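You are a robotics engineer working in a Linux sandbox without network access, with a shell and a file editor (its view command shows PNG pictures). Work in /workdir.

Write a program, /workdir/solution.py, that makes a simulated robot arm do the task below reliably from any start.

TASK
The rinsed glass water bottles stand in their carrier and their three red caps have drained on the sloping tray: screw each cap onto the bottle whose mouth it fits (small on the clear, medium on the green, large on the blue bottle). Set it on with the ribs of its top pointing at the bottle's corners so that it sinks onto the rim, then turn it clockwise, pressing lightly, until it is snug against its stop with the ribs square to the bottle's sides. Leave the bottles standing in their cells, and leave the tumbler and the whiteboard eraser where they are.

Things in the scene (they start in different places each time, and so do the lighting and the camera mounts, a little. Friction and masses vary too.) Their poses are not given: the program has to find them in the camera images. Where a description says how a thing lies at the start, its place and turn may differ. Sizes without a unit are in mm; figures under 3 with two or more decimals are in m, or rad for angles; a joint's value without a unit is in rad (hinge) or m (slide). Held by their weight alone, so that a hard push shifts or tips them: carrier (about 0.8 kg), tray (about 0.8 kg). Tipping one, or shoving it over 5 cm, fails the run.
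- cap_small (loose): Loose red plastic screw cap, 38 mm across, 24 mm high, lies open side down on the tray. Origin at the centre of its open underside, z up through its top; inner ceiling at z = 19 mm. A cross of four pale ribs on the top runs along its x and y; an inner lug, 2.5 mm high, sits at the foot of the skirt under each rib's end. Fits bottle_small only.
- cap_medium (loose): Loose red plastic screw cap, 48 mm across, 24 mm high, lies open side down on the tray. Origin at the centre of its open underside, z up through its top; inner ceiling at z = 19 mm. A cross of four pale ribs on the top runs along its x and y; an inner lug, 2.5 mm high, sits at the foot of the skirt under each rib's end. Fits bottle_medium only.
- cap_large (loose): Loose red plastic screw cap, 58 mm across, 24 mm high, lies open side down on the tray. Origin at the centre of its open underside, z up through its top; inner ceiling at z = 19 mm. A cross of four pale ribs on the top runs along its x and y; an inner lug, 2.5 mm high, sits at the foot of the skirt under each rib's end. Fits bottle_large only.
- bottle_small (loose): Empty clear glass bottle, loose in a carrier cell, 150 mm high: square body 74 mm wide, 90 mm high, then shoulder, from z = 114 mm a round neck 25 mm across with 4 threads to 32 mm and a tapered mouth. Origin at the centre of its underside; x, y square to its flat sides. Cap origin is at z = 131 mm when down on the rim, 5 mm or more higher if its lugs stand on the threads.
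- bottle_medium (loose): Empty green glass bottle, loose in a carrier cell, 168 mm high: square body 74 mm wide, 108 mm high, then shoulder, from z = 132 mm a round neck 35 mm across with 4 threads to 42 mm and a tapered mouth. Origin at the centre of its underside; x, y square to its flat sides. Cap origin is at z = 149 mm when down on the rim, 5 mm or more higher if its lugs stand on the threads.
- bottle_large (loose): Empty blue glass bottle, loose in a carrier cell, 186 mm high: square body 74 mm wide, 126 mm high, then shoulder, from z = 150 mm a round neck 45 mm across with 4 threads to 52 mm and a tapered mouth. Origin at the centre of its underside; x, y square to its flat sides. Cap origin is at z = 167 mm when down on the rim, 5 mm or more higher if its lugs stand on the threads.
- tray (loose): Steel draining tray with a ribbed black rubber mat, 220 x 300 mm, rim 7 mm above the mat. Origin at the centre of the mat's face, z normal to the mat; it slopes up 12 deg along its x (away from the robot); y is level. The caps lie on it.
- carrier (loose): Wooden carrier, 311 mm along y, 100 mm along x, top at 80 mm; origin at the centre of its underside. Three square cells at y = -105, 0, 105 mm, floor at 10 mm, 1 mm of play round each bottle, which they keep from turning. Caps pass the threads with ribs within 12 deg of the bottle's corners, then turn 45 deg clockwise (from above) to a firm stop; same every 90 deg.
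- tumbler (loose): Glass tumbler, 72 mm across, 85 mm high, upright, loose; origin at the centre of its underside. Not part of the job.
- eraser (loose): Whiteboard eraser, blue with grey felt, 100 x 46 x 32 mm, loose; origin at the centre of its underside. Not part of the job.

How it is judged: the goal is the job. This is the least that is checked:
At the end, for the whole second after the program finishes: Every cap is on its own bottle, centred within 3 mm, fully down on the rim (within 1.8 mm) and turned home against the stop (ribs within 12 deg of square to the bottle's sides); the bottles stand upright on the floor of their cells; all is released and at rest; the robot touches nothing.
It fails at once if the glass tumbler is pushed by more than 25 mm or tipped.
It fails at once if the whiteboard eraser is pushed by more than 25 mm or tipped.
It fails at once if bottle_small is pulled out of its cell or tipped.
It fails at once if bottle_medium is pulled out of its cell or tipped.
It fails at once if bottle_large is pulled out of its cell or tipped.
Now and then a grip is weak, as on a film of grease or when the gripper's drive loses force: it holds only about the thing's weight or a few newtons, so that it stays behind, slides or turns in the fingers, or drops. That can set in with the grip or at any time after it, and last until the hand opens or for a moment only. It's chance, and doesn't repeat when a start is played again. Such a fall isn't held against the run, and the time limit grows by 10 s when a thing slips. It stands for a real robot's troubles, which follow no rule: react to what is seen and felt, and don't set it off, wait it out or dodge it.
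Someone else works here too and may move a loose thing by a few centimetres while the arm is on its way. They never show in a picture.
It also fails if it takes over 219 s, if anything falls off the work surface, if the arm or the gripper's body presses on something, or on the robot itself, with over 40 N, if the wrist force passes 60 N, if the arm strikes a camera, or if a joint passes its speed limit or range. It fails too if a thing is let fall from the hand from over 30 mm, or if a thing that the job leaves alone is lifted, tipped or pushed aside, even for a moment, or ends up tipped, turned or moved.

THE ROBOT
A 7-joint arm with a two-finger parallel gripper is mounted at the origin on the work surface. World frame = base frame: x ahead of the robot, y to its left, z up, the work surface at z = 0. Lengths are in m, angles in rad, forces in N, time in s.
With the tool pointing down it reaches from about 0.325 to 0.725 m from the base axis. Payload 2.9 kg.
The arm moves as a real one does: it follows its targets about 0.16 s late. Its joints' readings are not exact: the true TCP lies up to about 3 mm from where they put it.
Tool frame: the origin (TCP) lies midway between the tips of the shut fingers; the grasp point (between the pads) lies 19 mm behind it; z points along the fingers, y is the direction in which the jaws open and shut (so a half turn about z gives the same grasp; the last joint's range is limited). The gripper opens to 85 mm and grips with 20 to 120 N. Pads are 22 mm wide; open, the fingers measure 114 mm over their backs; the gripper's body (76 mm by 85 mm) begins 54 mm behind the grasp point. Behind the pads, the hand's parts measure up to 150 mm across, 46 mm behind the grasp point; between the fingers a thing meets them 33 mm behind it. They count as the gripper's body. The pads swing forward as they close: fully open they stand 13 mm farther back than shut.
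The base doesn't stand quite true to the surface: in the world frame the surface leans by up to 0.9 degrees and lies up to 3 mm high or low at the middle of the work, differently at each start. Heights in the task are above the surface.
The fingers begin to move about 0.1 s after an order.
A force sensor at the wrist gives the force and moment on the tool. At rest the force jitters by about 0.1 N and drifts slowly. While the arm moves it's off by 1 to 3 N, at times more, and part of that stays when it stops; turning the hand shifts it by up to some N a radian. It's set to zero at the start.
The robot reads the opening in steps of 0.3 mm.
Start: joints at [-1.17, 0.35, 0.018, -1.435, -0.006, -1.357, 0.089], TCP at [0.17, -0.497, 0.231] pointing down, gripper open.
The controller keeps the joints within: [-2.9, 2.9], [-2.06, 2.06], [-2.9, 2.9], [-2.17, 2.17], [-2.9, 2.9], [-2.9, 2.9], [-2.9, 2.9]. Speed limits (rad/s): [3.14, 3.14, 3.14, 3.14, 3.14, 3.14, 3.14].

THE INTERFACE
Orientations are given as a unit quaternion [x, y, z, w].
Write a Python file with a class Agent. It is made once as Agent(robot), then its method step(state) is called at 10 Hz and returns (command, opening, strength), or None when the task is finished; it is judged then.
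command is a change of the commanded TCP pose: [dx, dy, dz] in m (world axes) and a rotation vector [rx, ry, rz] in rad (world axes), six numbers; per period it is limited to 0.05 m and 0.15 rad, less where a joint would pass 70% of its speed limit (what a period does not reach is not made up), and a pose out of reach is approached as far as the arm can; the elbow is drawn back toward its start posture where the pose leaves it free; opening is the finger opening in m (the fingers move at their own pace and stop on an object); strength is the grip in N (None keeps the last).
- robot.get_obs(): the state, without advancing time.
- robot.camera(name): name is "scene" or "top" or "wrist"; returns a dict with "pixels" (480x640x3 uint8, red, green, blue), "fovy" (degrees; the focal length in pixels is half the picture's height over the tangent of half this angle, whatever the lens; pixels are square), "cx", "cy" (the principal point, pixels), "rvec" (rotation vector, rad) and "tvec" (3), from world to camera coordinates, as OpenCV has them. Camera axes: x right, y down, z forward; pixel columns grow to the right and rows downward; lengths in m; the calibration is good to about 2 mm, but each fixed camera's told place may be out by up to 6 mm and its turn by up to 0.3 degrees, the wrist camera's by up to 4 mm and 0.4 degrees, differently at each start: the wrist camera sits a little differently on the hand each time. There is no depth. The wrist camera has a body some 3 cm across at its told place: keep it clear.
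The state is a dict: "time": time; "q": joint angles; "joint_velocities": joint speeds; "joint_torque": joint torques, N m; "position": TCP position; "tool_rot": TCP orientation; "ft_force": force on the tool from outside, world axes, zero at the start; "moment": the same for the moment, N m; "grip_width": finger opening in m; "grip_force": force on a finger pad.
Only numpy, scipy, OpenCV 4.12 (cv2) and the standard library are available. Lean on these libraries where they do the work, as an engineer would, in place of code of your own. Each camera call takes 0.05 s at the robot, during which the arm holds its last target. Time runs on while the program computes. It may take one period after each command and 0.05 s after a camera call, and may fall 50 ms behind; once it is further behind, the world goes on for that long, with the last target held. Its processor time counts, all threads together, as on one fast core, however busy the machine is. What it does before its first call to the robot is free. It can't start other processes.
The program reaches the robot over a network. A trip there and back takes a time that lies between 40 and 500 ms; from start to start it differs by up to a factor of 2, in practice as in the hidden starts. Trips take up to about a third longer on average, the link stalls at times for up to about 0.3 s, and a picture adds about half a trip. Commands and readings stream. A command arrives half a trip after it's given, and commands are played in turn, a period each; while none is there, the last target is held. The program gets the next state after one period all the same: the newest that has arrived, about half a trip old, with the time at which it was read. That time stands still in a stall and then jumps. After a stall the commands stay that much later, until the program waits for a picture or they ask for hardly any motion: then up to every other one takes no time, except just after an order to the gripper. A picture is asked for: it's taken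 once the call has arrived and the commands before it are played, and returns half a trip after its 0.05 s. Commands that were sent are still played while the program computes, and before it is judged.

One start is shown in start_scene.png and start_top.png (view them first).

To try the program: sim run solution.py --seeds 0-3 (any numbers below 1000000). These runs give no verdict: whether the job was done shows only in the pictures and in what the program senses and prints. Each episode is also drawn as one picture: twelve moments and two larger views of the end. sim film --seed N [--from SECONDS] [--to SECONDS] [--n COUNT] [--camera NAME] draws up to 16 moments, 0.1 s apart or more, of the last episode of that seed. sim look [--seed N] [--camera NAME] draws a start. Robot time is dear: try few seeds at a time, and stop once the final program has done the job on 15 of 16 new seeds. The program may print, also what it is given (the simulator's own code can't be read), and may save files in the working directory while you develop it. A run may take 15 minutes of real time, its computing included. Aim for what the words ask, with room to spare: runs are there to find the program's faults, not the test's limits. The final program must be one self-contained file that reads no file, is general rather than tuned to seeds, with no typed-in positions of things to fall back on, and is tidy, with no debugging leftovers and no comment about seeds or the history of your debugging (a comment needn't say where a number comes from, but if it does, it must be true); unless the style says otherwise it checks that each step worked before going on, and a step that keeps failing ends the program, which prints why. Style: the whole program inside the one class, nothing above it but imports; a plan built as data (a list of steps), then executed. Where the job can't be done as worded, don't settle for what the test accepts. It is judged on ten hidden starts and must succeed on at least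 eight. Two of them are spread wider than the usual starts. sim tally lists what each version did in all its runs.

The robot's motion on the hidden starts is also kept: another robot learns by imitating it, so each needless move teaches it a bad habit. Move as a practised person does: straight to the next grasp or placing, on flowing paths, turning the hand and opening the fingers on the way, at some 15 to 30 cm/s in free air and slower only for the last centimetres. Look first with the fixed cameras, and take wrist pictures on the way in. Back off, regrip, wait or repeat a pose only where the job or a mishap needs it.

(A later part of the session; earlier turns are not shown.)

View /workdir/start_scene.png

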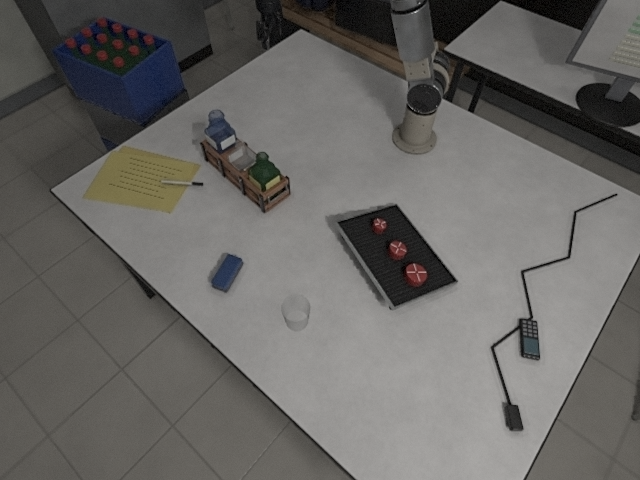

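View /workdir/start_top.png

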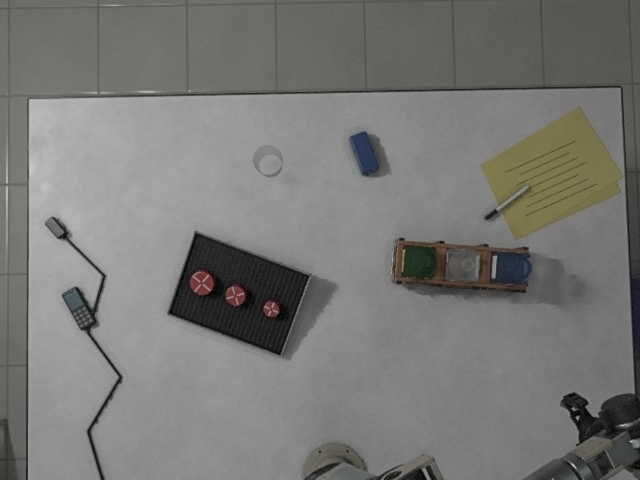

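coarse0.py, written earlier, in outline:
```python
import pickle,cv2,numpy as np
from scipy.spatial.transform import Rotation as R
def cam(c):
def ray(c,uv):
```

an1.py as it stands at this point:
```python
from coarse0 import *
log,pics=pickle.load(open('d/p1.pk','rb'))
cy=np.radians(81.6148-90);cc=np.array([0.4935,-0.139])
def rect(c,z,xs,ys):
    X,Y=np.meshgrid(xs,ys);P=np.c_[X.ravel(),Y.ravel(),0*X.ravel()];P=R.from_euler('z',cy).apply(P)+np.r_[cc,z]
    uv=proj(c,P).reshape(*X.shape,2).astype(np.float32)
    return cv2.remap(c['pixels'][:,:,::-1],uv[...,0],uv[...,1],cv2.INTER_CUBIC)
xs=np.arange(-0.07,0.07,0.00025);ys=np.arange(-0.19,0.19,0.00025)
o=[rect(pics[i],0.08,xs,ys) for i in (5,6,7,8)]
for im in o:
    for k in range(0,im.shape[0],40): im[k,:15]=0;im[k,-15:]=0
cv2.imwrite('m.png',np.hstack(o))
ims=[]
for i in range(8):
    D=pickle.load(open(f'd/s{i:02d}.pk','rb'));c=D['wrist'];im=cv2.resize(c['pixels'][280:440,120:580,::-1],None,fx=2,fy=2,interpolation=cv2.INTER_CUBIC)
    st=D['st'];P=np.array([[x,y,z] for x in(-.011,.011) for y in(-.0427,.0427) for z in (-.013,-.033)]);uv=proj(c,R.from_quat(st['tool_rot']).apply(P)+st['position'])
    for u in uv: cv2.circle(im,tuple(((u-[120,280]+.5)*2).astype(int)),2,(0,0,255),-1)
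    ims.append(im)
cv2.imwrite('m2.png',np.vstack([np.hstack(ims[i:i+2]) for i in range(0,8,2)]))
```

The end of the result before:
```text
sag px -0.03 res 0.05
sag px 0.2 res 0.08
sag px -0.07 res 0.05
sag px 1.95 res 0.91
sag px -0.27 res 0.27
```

```bash
cd /workdir; cat > an3.py <<'E'
from coarse0 import *
from scipy.optimize import least_squares
log,pics=pickle.load(open('d/p1.pk','rb'))
# rib centroids, triangulated over 4 views, and rectified tops
T=R.from_euler('ZY',[0.2418,-np.radians(12)])
def ribs(c,P,r):
    u=proj(c,P)[0];im=c['pixels'].astype(float);rad=np.linalg.norm(proj(c,P+T.apply([r,0,0]))[0]-u)
    Y,X=np.mgrid[:480,:640];m=(np.hypot(X-u[0],Y-u[1])<rad*1.3)&(im[...,1]>150)
    n,l,s,ce=cv2.connectedComponentsWithStats(m.astype(np.uint8));j=np.argsort(-s[1:,4])[:4]+1
    return ce[j].mean(0)
o=[]
for P,r,ids in(([0.5547,0.2383,0.056],.019,(2,3,4)),([0.5347,0.3206,0.056],.024,(2,3)),([0.514,0.4055,0.056],.029,(2,))):
    P=np.array(P)
    if len(ids)>1:
        U=[ribs(pics[i],P,r) for i in ids]
        f=least_squares(lambda x:np.concatenate([proj(pics[i],x)[0]-u for i,u in zip(ids,U)]),P);P=f.x;print(P,f.fun)
    c=pics[ids[-1]];xs=np.arange(-.04,.04,.0001);X,Y=np.meshgrid(xs,xs)
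    uv=proj(c,T.apply(np.c_[X.ravel(),Y.ravel(),0*X.ravel()])+P).reshape(*X.shape,2).astype(np.float32)
    im=cv2.remap(c['pixels'][:,:,::-1],uv[...,0],uv[...,1],cv2.INTER_CUBIC)
    for k in (50,100,150,int(r*1e4)): cv2.circle(im,(400,400),k,(0,255,0),1)
    o.append(im)
cv2.imwrite('m.png',np.hstack(o))
E
python3 an3.py
```

View /workdir/m.png

```text
[0.5455 0.2441 0.0511] [-0.2375 -0.1976  0.1021  0.365   0.0422 -0.1876]
[0.5259 0.3283 0.0536] [-0.5567  0.0526  0.3742 -0.0348]
```

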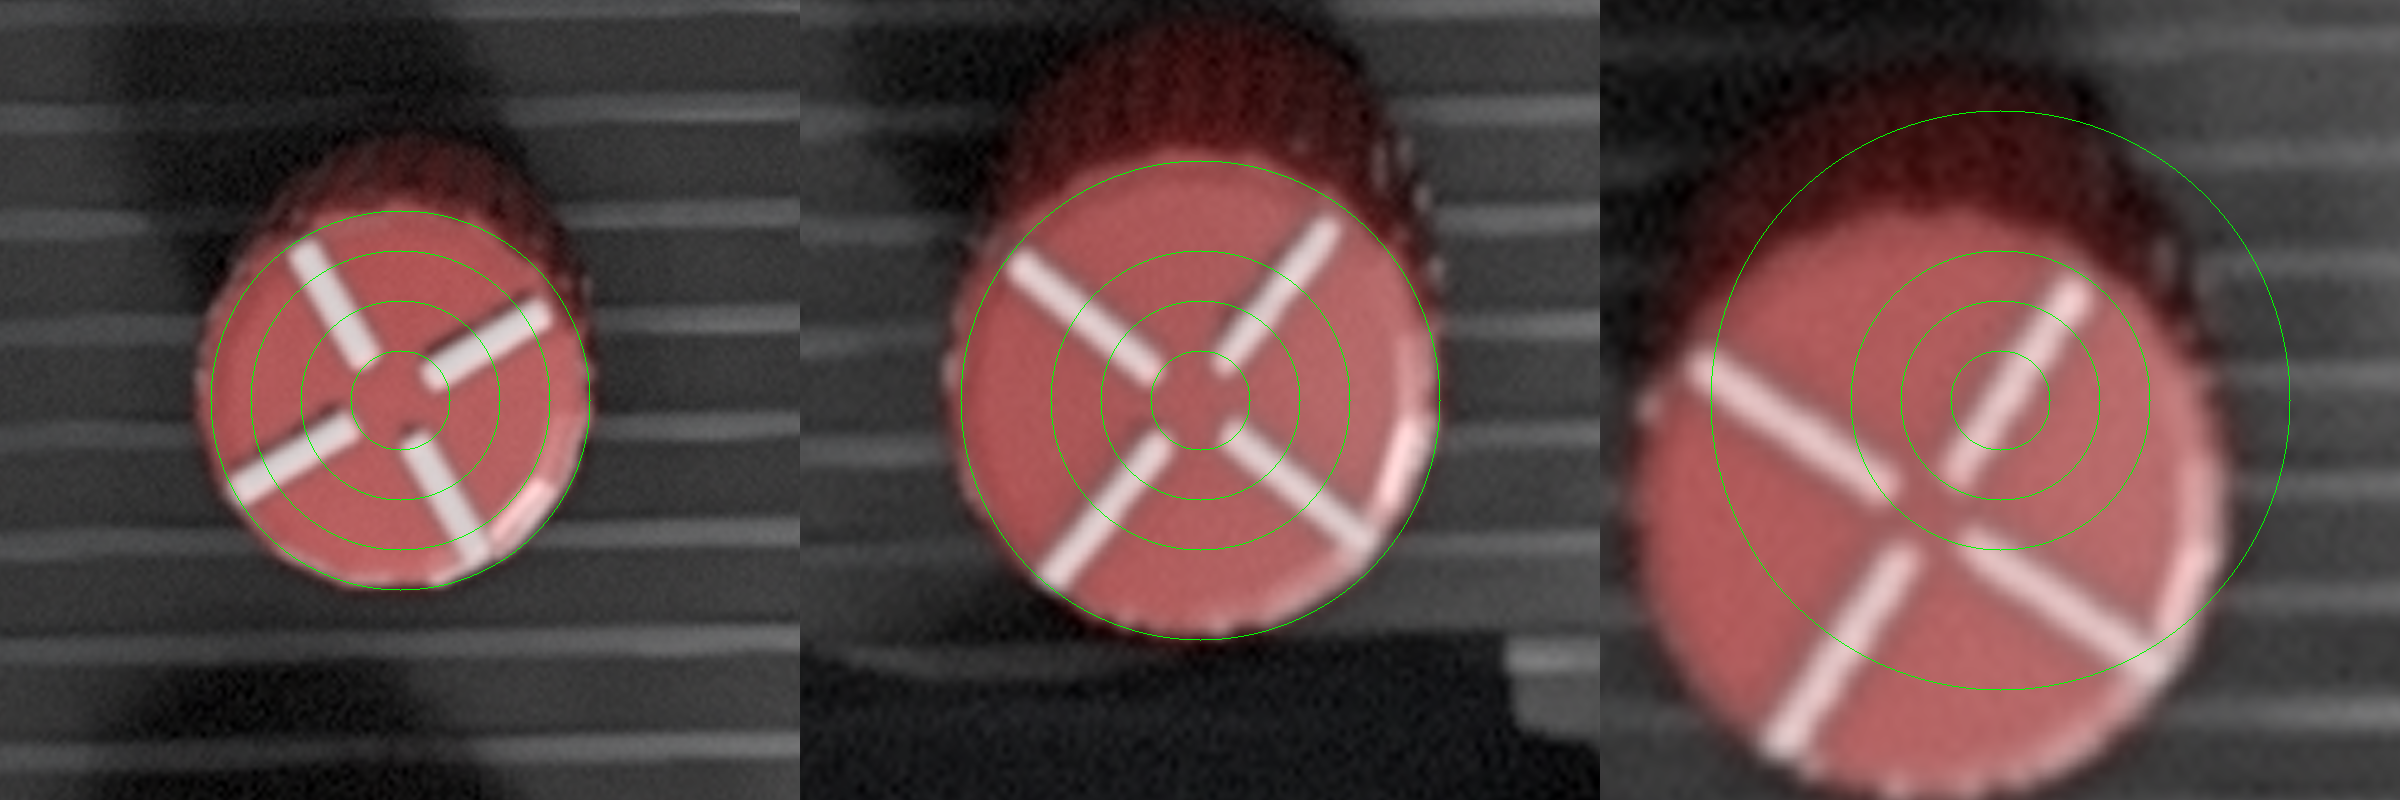

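```bash
cd /workdir; cat > an4.py <<'E'
from coarse0 import *
from scipy.optimize import least_squares
log,pics=pickle.load(open('d/p1.pk','rb'))
Mp=np.array([0.0645,-0.0096,-0.1445]);MR=R.from_rotvec([-0.2042,-0.2046,1.5606])
for c in pics[1:]:
    f,Rm,p=cam(c);Rt=R.from_matrix(Rm.T)*MR.inv();tp=p-Rt.apply(Mp)
    print(c['tag'],round(c['st']['time'],2),(c['cmd'][0]-tp)*1e3,(c['cmd'][0]-c['st']['position'])*1e3,np.abs(c['st']['joint_velocities']).max().round(3))
for st,p,q,op in log[58:70]: print(round(st['time'],2),(p-st['position'])*1000,st['q'])
Q=np.array([l[0]['q'] for l in log]);P=np.array([l[0]['position'] for l in log]);print(Q.min(0),Q.max(0))
E
python3 an4.py
```

View /workdir/pics/film_15_2.png

```text
moving 7.08 [ 4.8309  3.434  -2.6676] [ 3.9096  2.1228 -2.9611] 0.022
still 8.11 [ 3.916   1.5782 -2.7762] [ 4.1651  1.5953 -2.8188] 0.023
 10.02 [ 3.5834  1.8548 -3.4469] [ 4.3465  2.1611 -2.5726] 0.018
 11.31 [ 3.7947  1.5926 -3.7115] [ 4.2616  1.9744 -2.7908] 0.013
 15.32 [ 4.0541  2.2545 -2.8946] [ 4.0292 -0.7147 -2.7325] 0.023
 16.98 [ 3.5924 -0.3073 -2.7936] [ 3.9367 -0.2051 -2.8177] 0.021
 18.73 [ 4.2182  0.93   -3.0156] [ 3.2539 -1.1244 -2.8085] 0.029
 20.58 [ 3.9169  1.4178 -2.1861] [ 3.911   0.6063 -2.6494] 0.008
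 22.41 [ 3.0929  1.6156 -3.7617] [ 3.888   1.5991 -3.1361] 0.006
6.18 [20.534  35.4004 -1.5018] [ 0.1695  0.1563  0.367  -1.6427 -0.1256 -1.1655  1.8971]
6.27 [18.1182 30.7222 -1.6193] [ 0.1872  0.1688  0.3608 -1.6281 -0.1324 -1.1677  1.9105]
6.34 [15.7326 26.0127 -1.8091] [ 0.2025  0.1791  0.3548 -1.6156 -0.1376 -1.1695  1.9212]
6.4 [13.8817 22.2124 -1.977 ] [ 0.2138  0.1865  0.35   -1.6066 -0.1413 -1.1709  1.9285]
7.18 [ 3.8009  2.0697 -3.0001] [ 0.3013  0.2305  0.2893 -1.55   -0.1527 -1.1785  1.9578]
7.28 [ 3.7791  2.036  -2.9995] [ 0.3018  0.2307  0.2889 -1.5499 -0.1526 -1.1785  1.9578]
7.35 [ 3.7385  2.0709 -2.979 ] [ 0.3018  0.2308  0.2887 -1.5498 -0.1526 -1.1785  1.9578]
7.45 [ 3.7445  2.0676 -2.9789] [ 0.3021  0.2308  0.2885 -1.5498 -0.1527 -1.1785  1.9578]
7.55 [ 4.3448  2.3932 -6.6093] [ 0.3055  0.2313  0.2843 -1.5489 -0.1523 -1.1785  1.9578]
8.21 [  6.9025   2.2971 -16.0395] [ 0.3447  0.2374  0.2367 -1.5397 -0.1385 -1.1785  1.9465]
8.29 [  9.8161   3.0527 -30.2752] [ 0.345   0.2375  0.2362 -1.5396 -0.1384 -1.1785  1.9464]
8.39 [ 13.3973   3.9018 -47.5822] [ 0.3451  0.2375  0.2361 -1.5396 -0.1383 -1.1785  1.9463]
[-1.166  -0.1267 -0.1084 -1.9287 -0.1527 -1.5229  0.0908] [ 0.4991  0.4961  0.3894 -1.3297  0.0841 -0.786   1.9578]
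```

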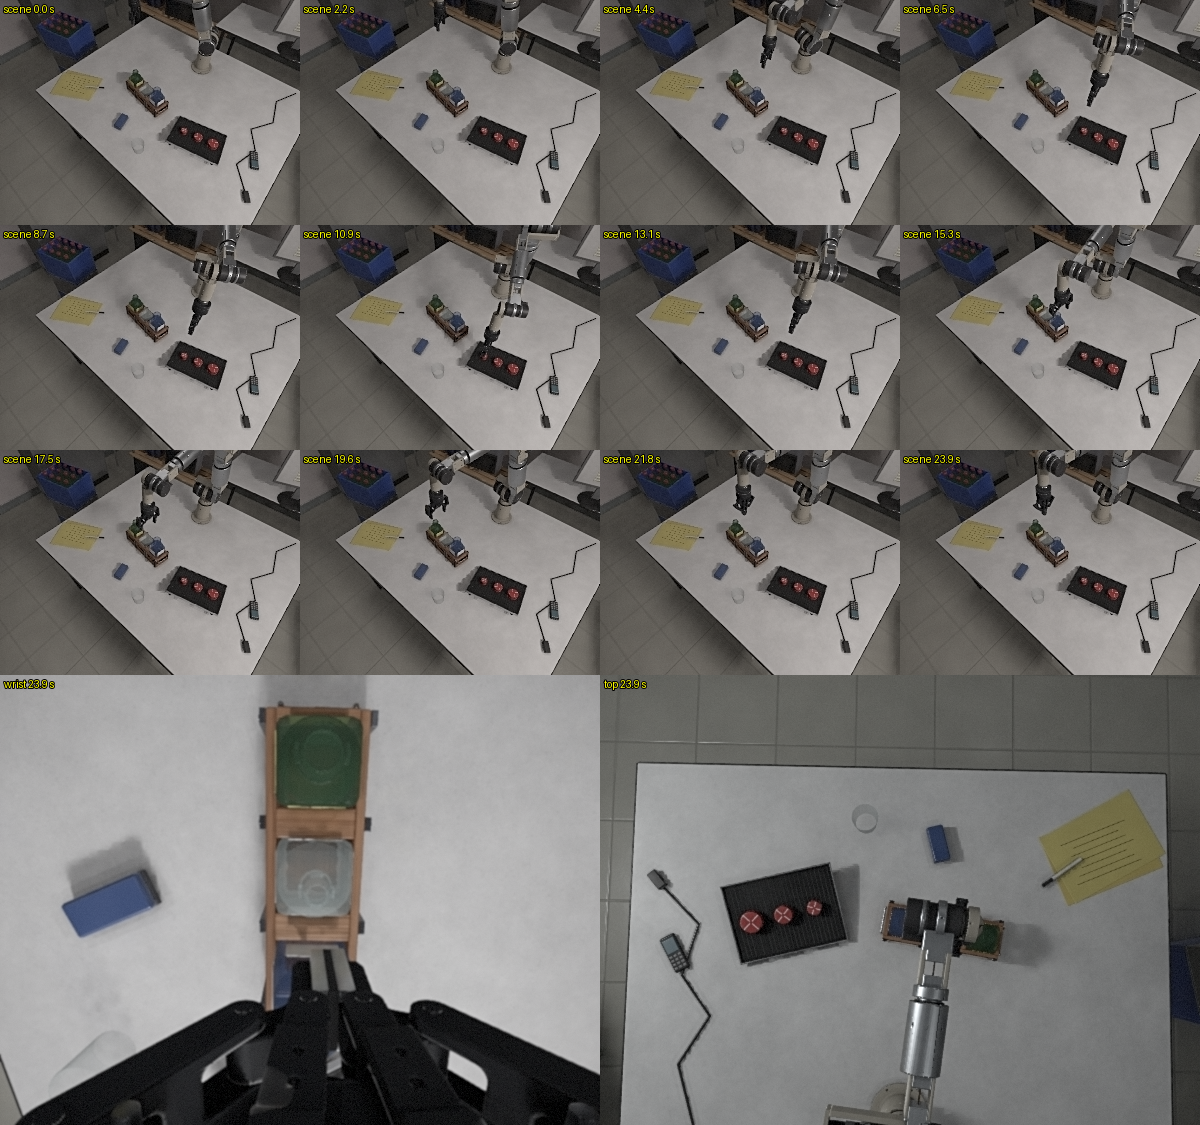

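```bash
cd /workdir; cat > vision.part <<'E'
    # ------------------------------------------------------------------ pictures

    def picture(self, name):
        """Take a picture; the wrist camera's pose is corrected for how it sits on the hand."""
        shot = self.robot.camera(name)
        self.state = self.robot.get_obs()
        camera = self.inverse((Rotation.from_rotvec(shot["rvec"]), np.array(shot["tvec"])))
        hand = None
        if name == "wrist":
            if self.told_mount is None:
                self.told_mount = self.mount = self.chain(self.inverse(self.measured()), camera)
            hand = self.chain(camera, self.inverse(self.told_mount))
            camera = self.chain(hand, self.mount)
        r, g, b = cv2.split(cv2.GaussianBlur(shot["pixels"].astype(np.float32), (0, 0), 0.7))
        return SimpleNamespace(
            camera=camera, hand=hand, centre=np.array([shot["cx"], shot["cy"]]),
            focal=r.shape[0] / 2 / np.tan(np.radians(shot["fovy"]) / 2),
            r=r, g=g, b=b, grey=(r + g + b) / 3,
            red=np.maximum(np.minimum(r - g, r - 2 * g + b), 0),
            wood=np.maximum(np.minimum(r - g, 2 * (g - b)), 0))

    @staticmethod
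    def project(view, points):
        local = view.camera[0].apply(points - view.camera[1], inverse=True)
        return local[..., :2] / local[..., 2:] * view.focal + view.centre

    @staticmethod
    def on_plane(view, pixel, height):
        """The point at the given height that a pixel shows."""
        ray = view.camera[0].apply([*((pixel - view.centre) / view.focal), 1])
        return view.camera[1] + ray * (height - view.camera[1][2]) / ray[2]

    @staticmethod
    def sample(image, pixels):
        return cv2.remap(image, pixels.astype(np.float32), None, cv2.INTER_LINEAR)

    def match(self, view, image, plane, reach, pattern, size, cell, turns):
        """Slide and turn pattern(x, y) over the image as seen on a plane; return pose and score."""
        def grid(half):
            axis = np.arange(-round(half / cell), round(half / cell) + 1) * cell
            return np.meshgrid(axis, axis)

        x, y = grid(reach + size)
        points = self.carry(plane, np.stack([x, y, 0 * x], -1).reshape(-1, 3))
        flat = self.sample(image, self.project(view, points).reshape(*x.shape, 2))
        x, y = grid(size)
        found = []
        for turn in turns:
            c, s = np.cos(turn), np.sin(turn)
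            regions = pattern(np.abs(c * x + s * y), np.abs(c * y - s * x))
            weights = sum(weight * inside / inside.sum() for weight, inside in regions)
            scores = cv2.matchTemplate(flat, weights.astype(np.float32), cv2.TM_CCORR)
            _, score, _, at = cv2.minMaxLoc(scores)
            found.append((score, turn, (np.array(at) - (len(scores) - 1) / 2) * cell))
        score, turn, shift = max(found, key=lambda f: f[0])
        return self.chain(plane, self.pose([*shift, 0], turn)), score

    @staticmethod
    def edge(image, start, end, outward, count, contrast):
        """Points on a straight model edge across which the image falls toward `outward`."""
        points = np.linspace(start, end, count)
        along = np.tile(np.subtract(end, start), (count, 1))
        return image, points, along, np.tile(outward, (count, 1)), contrast

    def fit(self, view, pose, edges, spread, reaches, visible=None):
        """Refine a pose so that model edges lie on image edges; return it and the share that do.

        spread: how far the pose may be out (shifts, then turns); reaches: search ranges in pixels.
        """
        def moved(x):
            return self.chain(pose, (Rotation.from_rotvec(x[3:] * spread[3:]), x[:3] * spread[:3]))

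        spread, x = np.array(spread), np.zeros(6)
        points, along, outward = (np.concatenate([e[k] for e in edges]) for k in (1, 2, 3))
        owner = np.concatenate([np.full(len(e[1]), k) for k, e in enumerate(edges)])
        contrast = np.array([e[4] for e in edges])[owner]
        for reach in reaches:
            now = moved(x)
            pixels = self.project(view, self.carry(now, points))
            tangent, out = (self.project(view, self.carry(now, points + 1e-3 * d)) - pixels
                            for d in (along, outward))
            tangent /= np.linalg.norm(tangent, axis=1, keepdims=True)
            normal = tangent[:, ::-1] * [1, -1]
            normal *= np.sign(np.sum(normal * out, 1))[:, None]
            steps = np.arange(-reach - 1, reach + 1.01, 0.25)
            lines = pixels[:, None] + steps[:, None] * normal[:, None]
            profiles = np.zeros(lines.shape[:2])
            for k, e in enumerate(edges):
                profiles[owner == k] = np.mean(
                    [self.sample(e[0], lines[owner == k] + side * tangent[owner == k, None])
                     for side in (-1, 0, 1)], 0)
            fall = -4 * gaussian_filter1d(profiles, 2, order=1, mode="nearest")
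            peak = np.argmax(fall * np.exp(-0.3 * (steps / reach) ** 2), 1)
            strength = fall[np.arange(len(peak)), peak]
            crest = np.maximum(fall - 0.5 * strength[:, None], 0)
            crest *= np.abs(steps - steps[peak, None]) <= 2
            target = pixels + normal * (crest @ steps / (crest.sum(1) + 1e-9))[:, None]
            shown = np.all((pixels > reach + 2) & (pixels < np.array(view.g.shape[::-1]) - reach - 3), 1)
            if visible:
                shown &= visible(now, points)
            used = shown & (strength > contrast)
            if used.sum() < 12:
                return pose, 0.0

            def misses(x):
                seen = self.project(view, self.carry(moved(x), points[used]))
                return np.sum((seen - target[used]) * normal[used], 1)

            def residuals(x):
                scale = 0.25 * reach
                return np.r_[2 * scale * np.arctan(misses(x) / scale), x]

            x = least_squares(residuals, x, max_nfev=6, xtol=1e-3, ftol=1e-3).x
        return moved(x), np.sum(np.abs(misses(x)) < 1) / shown.sum()

    # ------------------------------------------------------------------ finding things

    def calibrate_wrist(self, view):
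        """Find how the wrist camera sits on the hand from the outline of the open pads."""
        dark = -np.minimum(view.grey, 90)
        y, half, tip = self.state["grip_width"] / 2, self.PAD_WIDTH / 2, self.OPEN_PAD_TIP
        edges = []
        for s in (-1, 1):
            edges += [
                self.edge(dark, (-0.006, s * y, tip), (0.006, s * y, tip), (0, 0, 1), 12, 4),
                self.edge(dark, (-half, s * y, tip - 0.005), (-half, s * y, tip - 0.02), (-1, 0, 0), 12, 4),
                self.edge(-dark, (half, s * y, tip - 0.005), (half, s * y, tip - 0.03), (0, -s, 0), 12, 3)]
        hand, share = self.fit(view, view.hand, edges, [0.003] * 3 + [1e-5, 1e-5, 0.004], (14, 6, 3, 2))
        if share > 0.6:
            self.mount = self.chain(self.inverse(hand), view.camera)
        return share

    def red_blobs(self, view, height):
        """Centre and radius, at the given height, of each red patch that is as large as a cap."""
        mask = (view.red > 0.18 * view.r + 5).astype(np.uint8)
        mask = cv2.morphologyEx(mask, cv2.MORPH_CLOSE, np.ones((4, 4)))
        blobs = []
        for outline in cv2.findContours(mask, cv2.RETR_EXTERNAL, cv2.CHAIN_APPROX_SIMPLE)[0]:
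            moments = cv2.moments(cv2.convexHull(outline))
            if moments["m00"] > 60:
                pixel = np.array([moments["m10"], moments["m01"]]) / moments["m00"]
                centre = self.on_plane(view, pixel, height)
                beside = self.on_plane(view, pixel + [np.sqrt(moments["m00"] / np.pi), 0], height)
                blobs.append((centre, np.linalg.norm(beside - centre)))
        return [b for b in blobs if 0.012 < b[1] < 0.04 and 0.2 < np.hypot(*b[0][:2]) < 0.9 and b[0][0] > 0]

    def find_tray(self, view, near):
        def pattern(x, y):
            mat = (x < self.TRAY_HALF[0]) & (y < self.TRAY_HALF[1])
            return [(1, mat), (-1, ~mat & (x < self.TRAY_HALF[0] + 0.02) & (y < self.TRAY_HALF[1] + 0.02))]

        dark = ((view.grey < 0.5 * np.median(view.grey)) | (view.red > 15)).astype(np.float32)
        tray, score = self.match(view, dark, self.pose([*near[:2], self.TRAY_HEIGHT]), 0.08, pattern,
                                 0.21, 0.004, np.radians(np.arange(-88, 90, 2)))
        return self.chain(tray, (Rotation.from_euler("y", -self.TRAY_SLOPE), np.zeros(3))), score

    def find_carrier(self, view, near, reach, turns):
        """Rough pose of the carrier's top face."""
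        def pattern(x, y):
            frame = (x < self.RAIL) & (y < self.CARRIER_END)
            cells = (x < self.CELL) & (np.minimum(y, np.abs(y - self.PITCH)) < self.CELL)
            around = ~frame & (x < self.RAIL + 0.015) & (y < self.CARRIER_END + 0.015)
            return [(0.5, frame & ~cells & (x < self.CELL)), (0.5, frame & (x >= self.CELL)),
                    (-0.5, cells), (-0.5, around)]

        wood = np.clip(view.wood / (view.r + 10) * 8 - 0.4, 0, 1)
        return self.match(view, wood, near, reach, pattern, 0.18, 0.003, np.radians(turns))

    def sort_bottles(self, view):
        """Tell by colour which cell holds which bottle."""
        patch = np.mgrid[-0.02:0.021:0.005, -0.02:0.021:0.005, 0.03:0.031].reshape(3, -1).T
        cells = np.array([-self.PITCH, 0, self.PITCH])
        pixels = np.array([self.project(view, self.carry(self.carrier, patch + [0, y, 0])) for y in cells])
        r, g, b = (np.median(self.sample(c, pixels), 1) for c in (view.r, view.g, view.b))
        tints = np.array([0 * r, g - np.maximum(r, b), b - np.maximum(r, g)]) / (r + g + b)
        for job, cell in zip(self.jobs, linear_sum_assignment(tints, maximize=True)[1]):
            job.cell = cells[cell]

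    def fit_carrier(self, view, job):
        """Find the carrier precisely in a wrist picture, from its frame and the bottle in it."""
        rough, _ = self.find_carrier(view, self.carrier, 0.051, np.arange(-15, 16, 3))
        eye = self.carry(self.inverse(rough), view.camera[1])
        rail, cell, end, body = self.RAIL, self.CELL, self.CARRIER_END, self.BODY
        shoulder = job.shoulder - self.CARRIER_TOP
        shade = -view.grey
        edges = []
        for s in (-1, 1):
            edges.append(self.edge(view.wood, (s * rail, -end, 0), (s * rail, end, 0), (s, 0, 0), 80, 3))
            edges.append(self.edge(view.wood, (-rail, s * end, 0), (rail, s * end, 0), (0, s, 0), 20, 3))
            for y, out in ((cell, -s), (self.PITCH - cell, s), (self.PITCH + cell, -s)):
                edges.append(self.edge(view.wood, (-0.033, s * y, 0), (0.033, s * y, 0), (0, out, 0), 16, 3))
            for y in np.outer([-1, 1], self.POSTS).ravel():
                out = np.sign(y - eye[1])
                y += out * self.POST_HALF
                edges.append(self.edge(shade, (s * (rail + 0.002), y, 0), (s * (rail + 0.004), y, 0),
                                       (0, out, 0), 3, 6))
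        for out in ((1, 0), (-1, 0), (0, 1), (0, -1)):
            out = np.array([*out, 0])
            middle, along = out * body + [0, job.cell, shoulder], out[[1, 0, 2]] * 0.026
            if (middle - eye) @ out > 0.015:
                edges.append(self.edge(-view.wood, middle - along, middle + along, out, 14, 3))

        def visible(pose, points):
            eye = self.carry(self.inverse(pose), view.camera[1])

            def crossing(z):
                return points + (eye - points) * ((z - points[:, 2]) / (eye[2] - points[:, 2]))[:, None]

            clear = np.ones(len(points), bool)
            for other in self.jobs:
                own = (points[:, 2] > 0) & (other is job)
                for z in (other.shoulder - self.CARRIER_TOP, (other.shoulder - self.CARRIER_TOP) / 2):
                    clear &= own | (np.abs(crossing(z) - [0, other.cell, z]).max(1) > body + 0.001)
                z = other.seat + self.CAP_HEIGHT / 2 - self.CARRIER_TOP
                clear &= np.linalg.norm(crossing(z) - [0, other.cell, z], axis=1) > other.radius + 0.002
            ahead = self.carry(self.chain(self.inverse(view.hand), pose), points) - self.mount[1]
            at_tips = self.mount[1] + ahead * ((0.008 - self.mount[1][2]) / ahead[:, 2:])
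            return (clear & (at_tips[:, 0] > 0.014)
                    & (np.linalg.norm(at_tips[:, :2], axis=1) > job.radius + 0.005))

        return self.fit(view, rough, edges, [0.005] * 3 + [0.005, 0.005, 0.04], (8, 4, 2.5, 2), visible)

    def fit_cap(self, view, job, near, reach, tilt=0.02):
        """Find a cap's top, in a wrist picture, by its ribs and its outline; return pose and quality."""
        inner, outer, half = self.RIB_START, job.radius - self.RIB_MARGIN, self.RIB_HALF

        def pattern(x, y):
            radius = np.hypot(x, y)
            ribs = (np.minimum(x, y) < half) & (radius > inner) & (radius < outer - 0.002)
            return [(1, ~ribs & (radius < job.radius - 0.001)), (-0.5, ribs),
                    (-1, (radius > job.radius + 0.001) & (radius < job.radius + 0.006))]

        redness = np.clip(view.red / (view.r + 10) * 6 - 0.5, 0, 1)
        top, score = self.match(view, redness, near, reach, pattern, job.radius + 0.006, 0.001,
                                np.radians(np.arange(-45, 45, 5)))
        edges = []
        for rib in Rotation.from_euler("z", [0, 90, 180, 270], degrees=True):
            for start, end, out, count in (
                    ((inner + 0.002, half, 0), (outer - 0.002, half, 0), (0, 1, 0), 6),
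                    ((inner + 0.002, -half, 0), (outer - 0.002, -half, 0), (0, -1, 0), 6),
                    ((inner, -half / 3, 0), (inner, half / 3, 0), (-1, 0, 0), 2),
                    ((outer, -half / 3, 0), (outer, half / 3, 0), (1, 0, 0), 3)):
                edges.append(self.edge(view.g, *rib.apply([start, end, out]), count, 4))
        around = Rotation.from_euler("z", np.arange(0, 360, 6), degrees=True)
        out, along = around.apply([1, 0, 0]), around.apply([0, 1, 0])
        eye = self.carry(self.inverse(top), view.camera[1])
        rim = out * (job.radius + self.KNURL)
        facing = np.sum((eye - rim) * out, 1) > 0
        rim[:, 2] = np.where(facing, -self.CAP_HEIGHT - self.RIB_RISE, -self.CHAMFER)
        edges.append((view.red, rim, along, out, 4))
        top, share = self.fit(view, top, edges, [0.005, 0.005, 0.01, tilt, tilt, 0.1], (6, 3, 2, 2))
        return self.chain(top, self.pose([0, 0, -self.RIB_RISE])), share if score > 0.3 else 0.0

    # ------------------------------------------------------------------ poses: (rotation, position)

    @staticmethod
    def pose(position, turn=0.0):
        return Rotation.from_euler("z", turn), np.array(position, float)

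    @staticmethod
    def carry(pose, points):
        return pose[0].apply(points) + pose[1]

    @staticmethod
    def chain(first, *others):
        rotation, position = first
        for turn, shift in others:
            rotation, position = rotation * turn, position + rotation.apply(shift)
        return rotation, position

    @staticmethod
    def inverse(pose):
        return pose[0].inv(), -pose[0].apply(pose[1], inverse=True)

    def measured(self):
        return Rotation.from_quat(self.state["tool_rot"]), np.array(self.state["position"])
E
cat > head.part <<'E'
from types import SimpleNamespace

import cv2
import numpy as np
from scipy.ndimage import gaussian_filter1d
from scipy.optimize import least_squares, linear_sum_assignment
from scipy.spatial.transform import Rotation


class Agent:
    CAP_HEIGHT, CAP_CEILING = 0.024, 0.019
    RIB_START, RIB_MARGIN, RIB_HALF, RIB_RISE = 0.004, 0.001, 0.0015, 0.0
    KNURL, CHAMFER = 0.0003, 0.003
    BODY = 0.037
    CARRIER_TOP, CARRIER_END, RAIL, CELL, PITCH = 0.08, 0.1555, 0.047, 0.038, 0.105
    POSTS, POST_HALF = (0.0525, 0.149), 0.006
    TRAY_HALF, TRAY_HEIGHT, TRAY_SLOPE = (0.11, 0.15), 0.03, np.radians(12)
    PAD_WIDTH, OPEN_PAD_TIP = 0.022, -0.016

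    def __init__(self, robot):
        self.robot = robot
        self.told_mount = self.mount = None
        self.jobs = [SimpleNamespace(name=n, radius=r, shoulder=b + 0.01, seat=s + 0.01) for n, r, b, s in (("small", 0.019, 0.09, 0.131), ("medium", 0.024, 0.108, 0.149), ("large", 0.029, 0.126, 0.167))]

E
cat head.part vision.part > vis.py
cat > off.py <<'E'
import pickle,cv2,numpy as np,time,importlib,sys
from scipy.spatial.transform import Rotation as R
np.set_printoptions(precision=4,suppress=True,linewidth=200)
class Rb:
    def camera(s,n): return s.c
    def get_obs(s): return s.st
def view(A,c,st,name):
    A.robot.c=c;A.robot.st=st;return A.picture(name)
def spy(A):
    f=A.fit
    def g(view,pose,edges,spread,reaches,visible=None):
        r=f(view,pose,edges,spread,reaches,visible);pts=np.concatenate([e[1] for e in edges])
        if visible: pts=pts[visible(r[0],pts)]
        A.drawn.append(A.project(view,A.carry(r[0],pts)));return r
    A.fit=g;A.drawn=[]
def draw(A,c,box,k=3):
    x0,y0,x1,y1=box;im=cv2.resize(c['pixels'][y0:y1,x0:x1,::-1],None,fx=k,fy=k,interpolation=cv2.INTER_CUBIC)
    for P in A.drawn:
        for u in P: cv2.circle(im,tuple(np.round(((u-[x0,y0]+.5)*k-.5)*16).astype(int)),16,(0,255,0),-1,cv2.LINE_AA,4)
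    A.drawn=[];return im
def tile(ims,n,f='m.png'):
    ims=list(ims)
    while len(ims)%n: ims.append(ims[0]*0)
    cv2.imwrite(f,np.vstack([np.hstack(ims[i:i+n]) for i in range(0,len(ims),n)]))
E
cat > t1.py <<'E'
from off import *
from vis import Agent
ims=[];E=[]
for i in range(14):
    D=pickle.load(open(f'd/s{i:02d}.pk','rb'));A=Agent(Rb());spy(A)
    t=time.process_time();v=view(A,D['wrist'],D['st'],'wrist');sh=A.calibrate_wrist(v);t1=time.process_time()
    e=A.chain(A.mount,A.inverse(A.told_mount));E.append(e[1]*1e3)
    ims.append(draw(A,D['wrist'],(130,280,570,420),2))
    v=view(A,D['top'],D['st'],'top');B=sorted(A.red_blobs(v,0.054),key=lambda b:b[1]);t2=time.process_time()
    tr,s=A.find_tray(v,np.mean([b[0] for b in B],0));t3=time.process_time()
    A.carrier,s2=A.find_carrier(v,A.pose([0.5,0,0.08]),0.45,np.arange(-60,61,4));t4=time.process_time();A.sort_bottles(v)
    print(i,round(sh,2),e[1]*1e3,np.degrees(e[0].as_rotvec()[2]).round(2),np.array([b[1] for b in B])*1e3,tr[1][:2],tr[0].as_euler('ZYX',degrees=True)[0].round(),round(s,2),A.carrier[1][:2],A.carrier[0].as_euler('ZYX',degrees=True)[0].round(),round(s2,2),[float(j.cell) for j in A.jobs],np.diff([t,t1,t2,t3,t4]).round(2))
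print(np.mean(E,0),np.std(E,0));tile(ims[:10],2)
E
python3 t1.py
```

View /workdir/m.png

```text
0 0.65 [ 1.2599 -1.2588  1.296 ] -0.17 [21.3347 26.5795 32.3922] [0.6551 0.1266] -14.0 0.93 [ 0.464 -0.234] -12.0 0.64 [0.0, 0.105, -0.105] [0.04 0.02 0.13 0.4 ]
1 0.79 [0.5659 2.4219 1.1388] -0.09 [21.7358 27.5472 33.0951] [ 0.4567 -0.1197] -12.0 0.94 [0.416 0.309] 12.0 0.59 [-0.105, 0.0, 0.105] [0.04 0.01 0.13 0.34]
2 0.78 [ 2.3892 -0.9162  0.0468] -0.07 [22.4253 27.8884 32.7613] [0.5402 0.3226] 14.0 0.94 [ 0.497 -0.108] -8.0 0.66 [0.0, -0.105, 0.105] [0.07 0.01 0.13 0.36]
3 0.79 [-1.8663 -0.3434 -2.4875] -0.18 [22.3433 27.7408 32.6379] [0.4283 0.3129] 10.0 0.93 [ 0.524 -0.102] -12.0 0.55 [0.0, 0.105, -0.105] [0.06 0.01 0.13 0.37]
4 0.65 [-1.2076 -0.3354  1.9325] -0.12 [21.9565 27.2981 32.8082] [ 0.4192 -0.1821] -16.0 0.92 [0.593 0.156] 4.0 0.47 [-0.105, 0.105, 0.0] [0.05 0.01 0.13 0.37]
5 0.88 [-3.4983 -1.3749 -1.0867] -0.35 [21.7249 27.2975 32.4322] [ 0.5213 -0.0963] -6.0 0.93 [0.56  0.255] -4.0 0.49 [0.105, -0.105, 0.0] [0.04 0.01 0.13 0.33]
6 0.79 [-0.8714 -1.3459  3.2282] -0.34 [20.5654 25.154  30.7587] [0.5066 0.2997] -10.0 0.82 [ 0.485 -0.237] -4.0 0.45 [0.0, -0.105, 0.105] [0.06 0.01 0.13 0.36]
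7 0.65 [0.4958 1.2469 0.8786] 0.14 [21.4318 26.8328 31.4666] [0.576  0.2609] -10.0 0.9 [ 0.515 -0.291] 8.0 0.51 [0.0, -0.105, 0.105] [0.05 0.01 0.13 0.33]
8 0.78 [-0.9914  0.9069  1.273 ] -0.16 [22.2839 28.007  32.9404] [ 0.5173 -0.0913] 22.0 0.93 [0.452 0.264] -8.0 0.47 [-0.105, 0.105, 0.0] [0.05 0.01 0.13 0.36]
9 0.79 [-0.3384 -2.1138  1.505 ] 0.08 [22.4967 28.474  33.4956] [ 0.6372 -0.1783] 28.0 0.9 [0.491 0.285] 8.0 0.58 [0.0, -0.105, 0.105] [0.06 0.01 0.13 0.35]
10 0.83 [ 1.4634  2.4633 -1.4856] -0.01 [20.6746 25.5172 31.5692] [0.6033 0.3264] 30.0 0.94 [ 0.647 -0.153] -8.0 0.6 [0.0, 0.105, -0.105] [0.05 0.01 0.13 0.35]
11 0.81 [-2.1338  0.13    3.0248] -0.24 [22.8855 28.0469 33.1995] [ 0.5106 -0.1268] 8.0 0.92 [0.503 0.276] -8.0 0.63 [0.0, -0.105, 0.105] [0.06 0.01 0.13 0.35]
12 0.78 [ 2.5618 -1.2996 -0.8291] -0.01 [20.83   26.637  31.8723] [0.5506 0.1236] -42.0 0.9 [ 0.458 -0.315] -12.0 0.59 [0.105, 0.0, -0.105] [0.05 0.01 0.13 0.37]
13 0.76 [-0.4273 -2.4588  2.4855] 0.01 [21.1567 25.5918 31.5563] [ 0.5341 -0.262 ] -16.0 0.93 [0.548 0.15 ] -4.0 0.41 [-0.105, 0.0, 0.105] [0.05 0.01 0.13 0.35]
[-0.1856 -0.3056  0.78  ] [1.6873 1.5019 1.6661]
```

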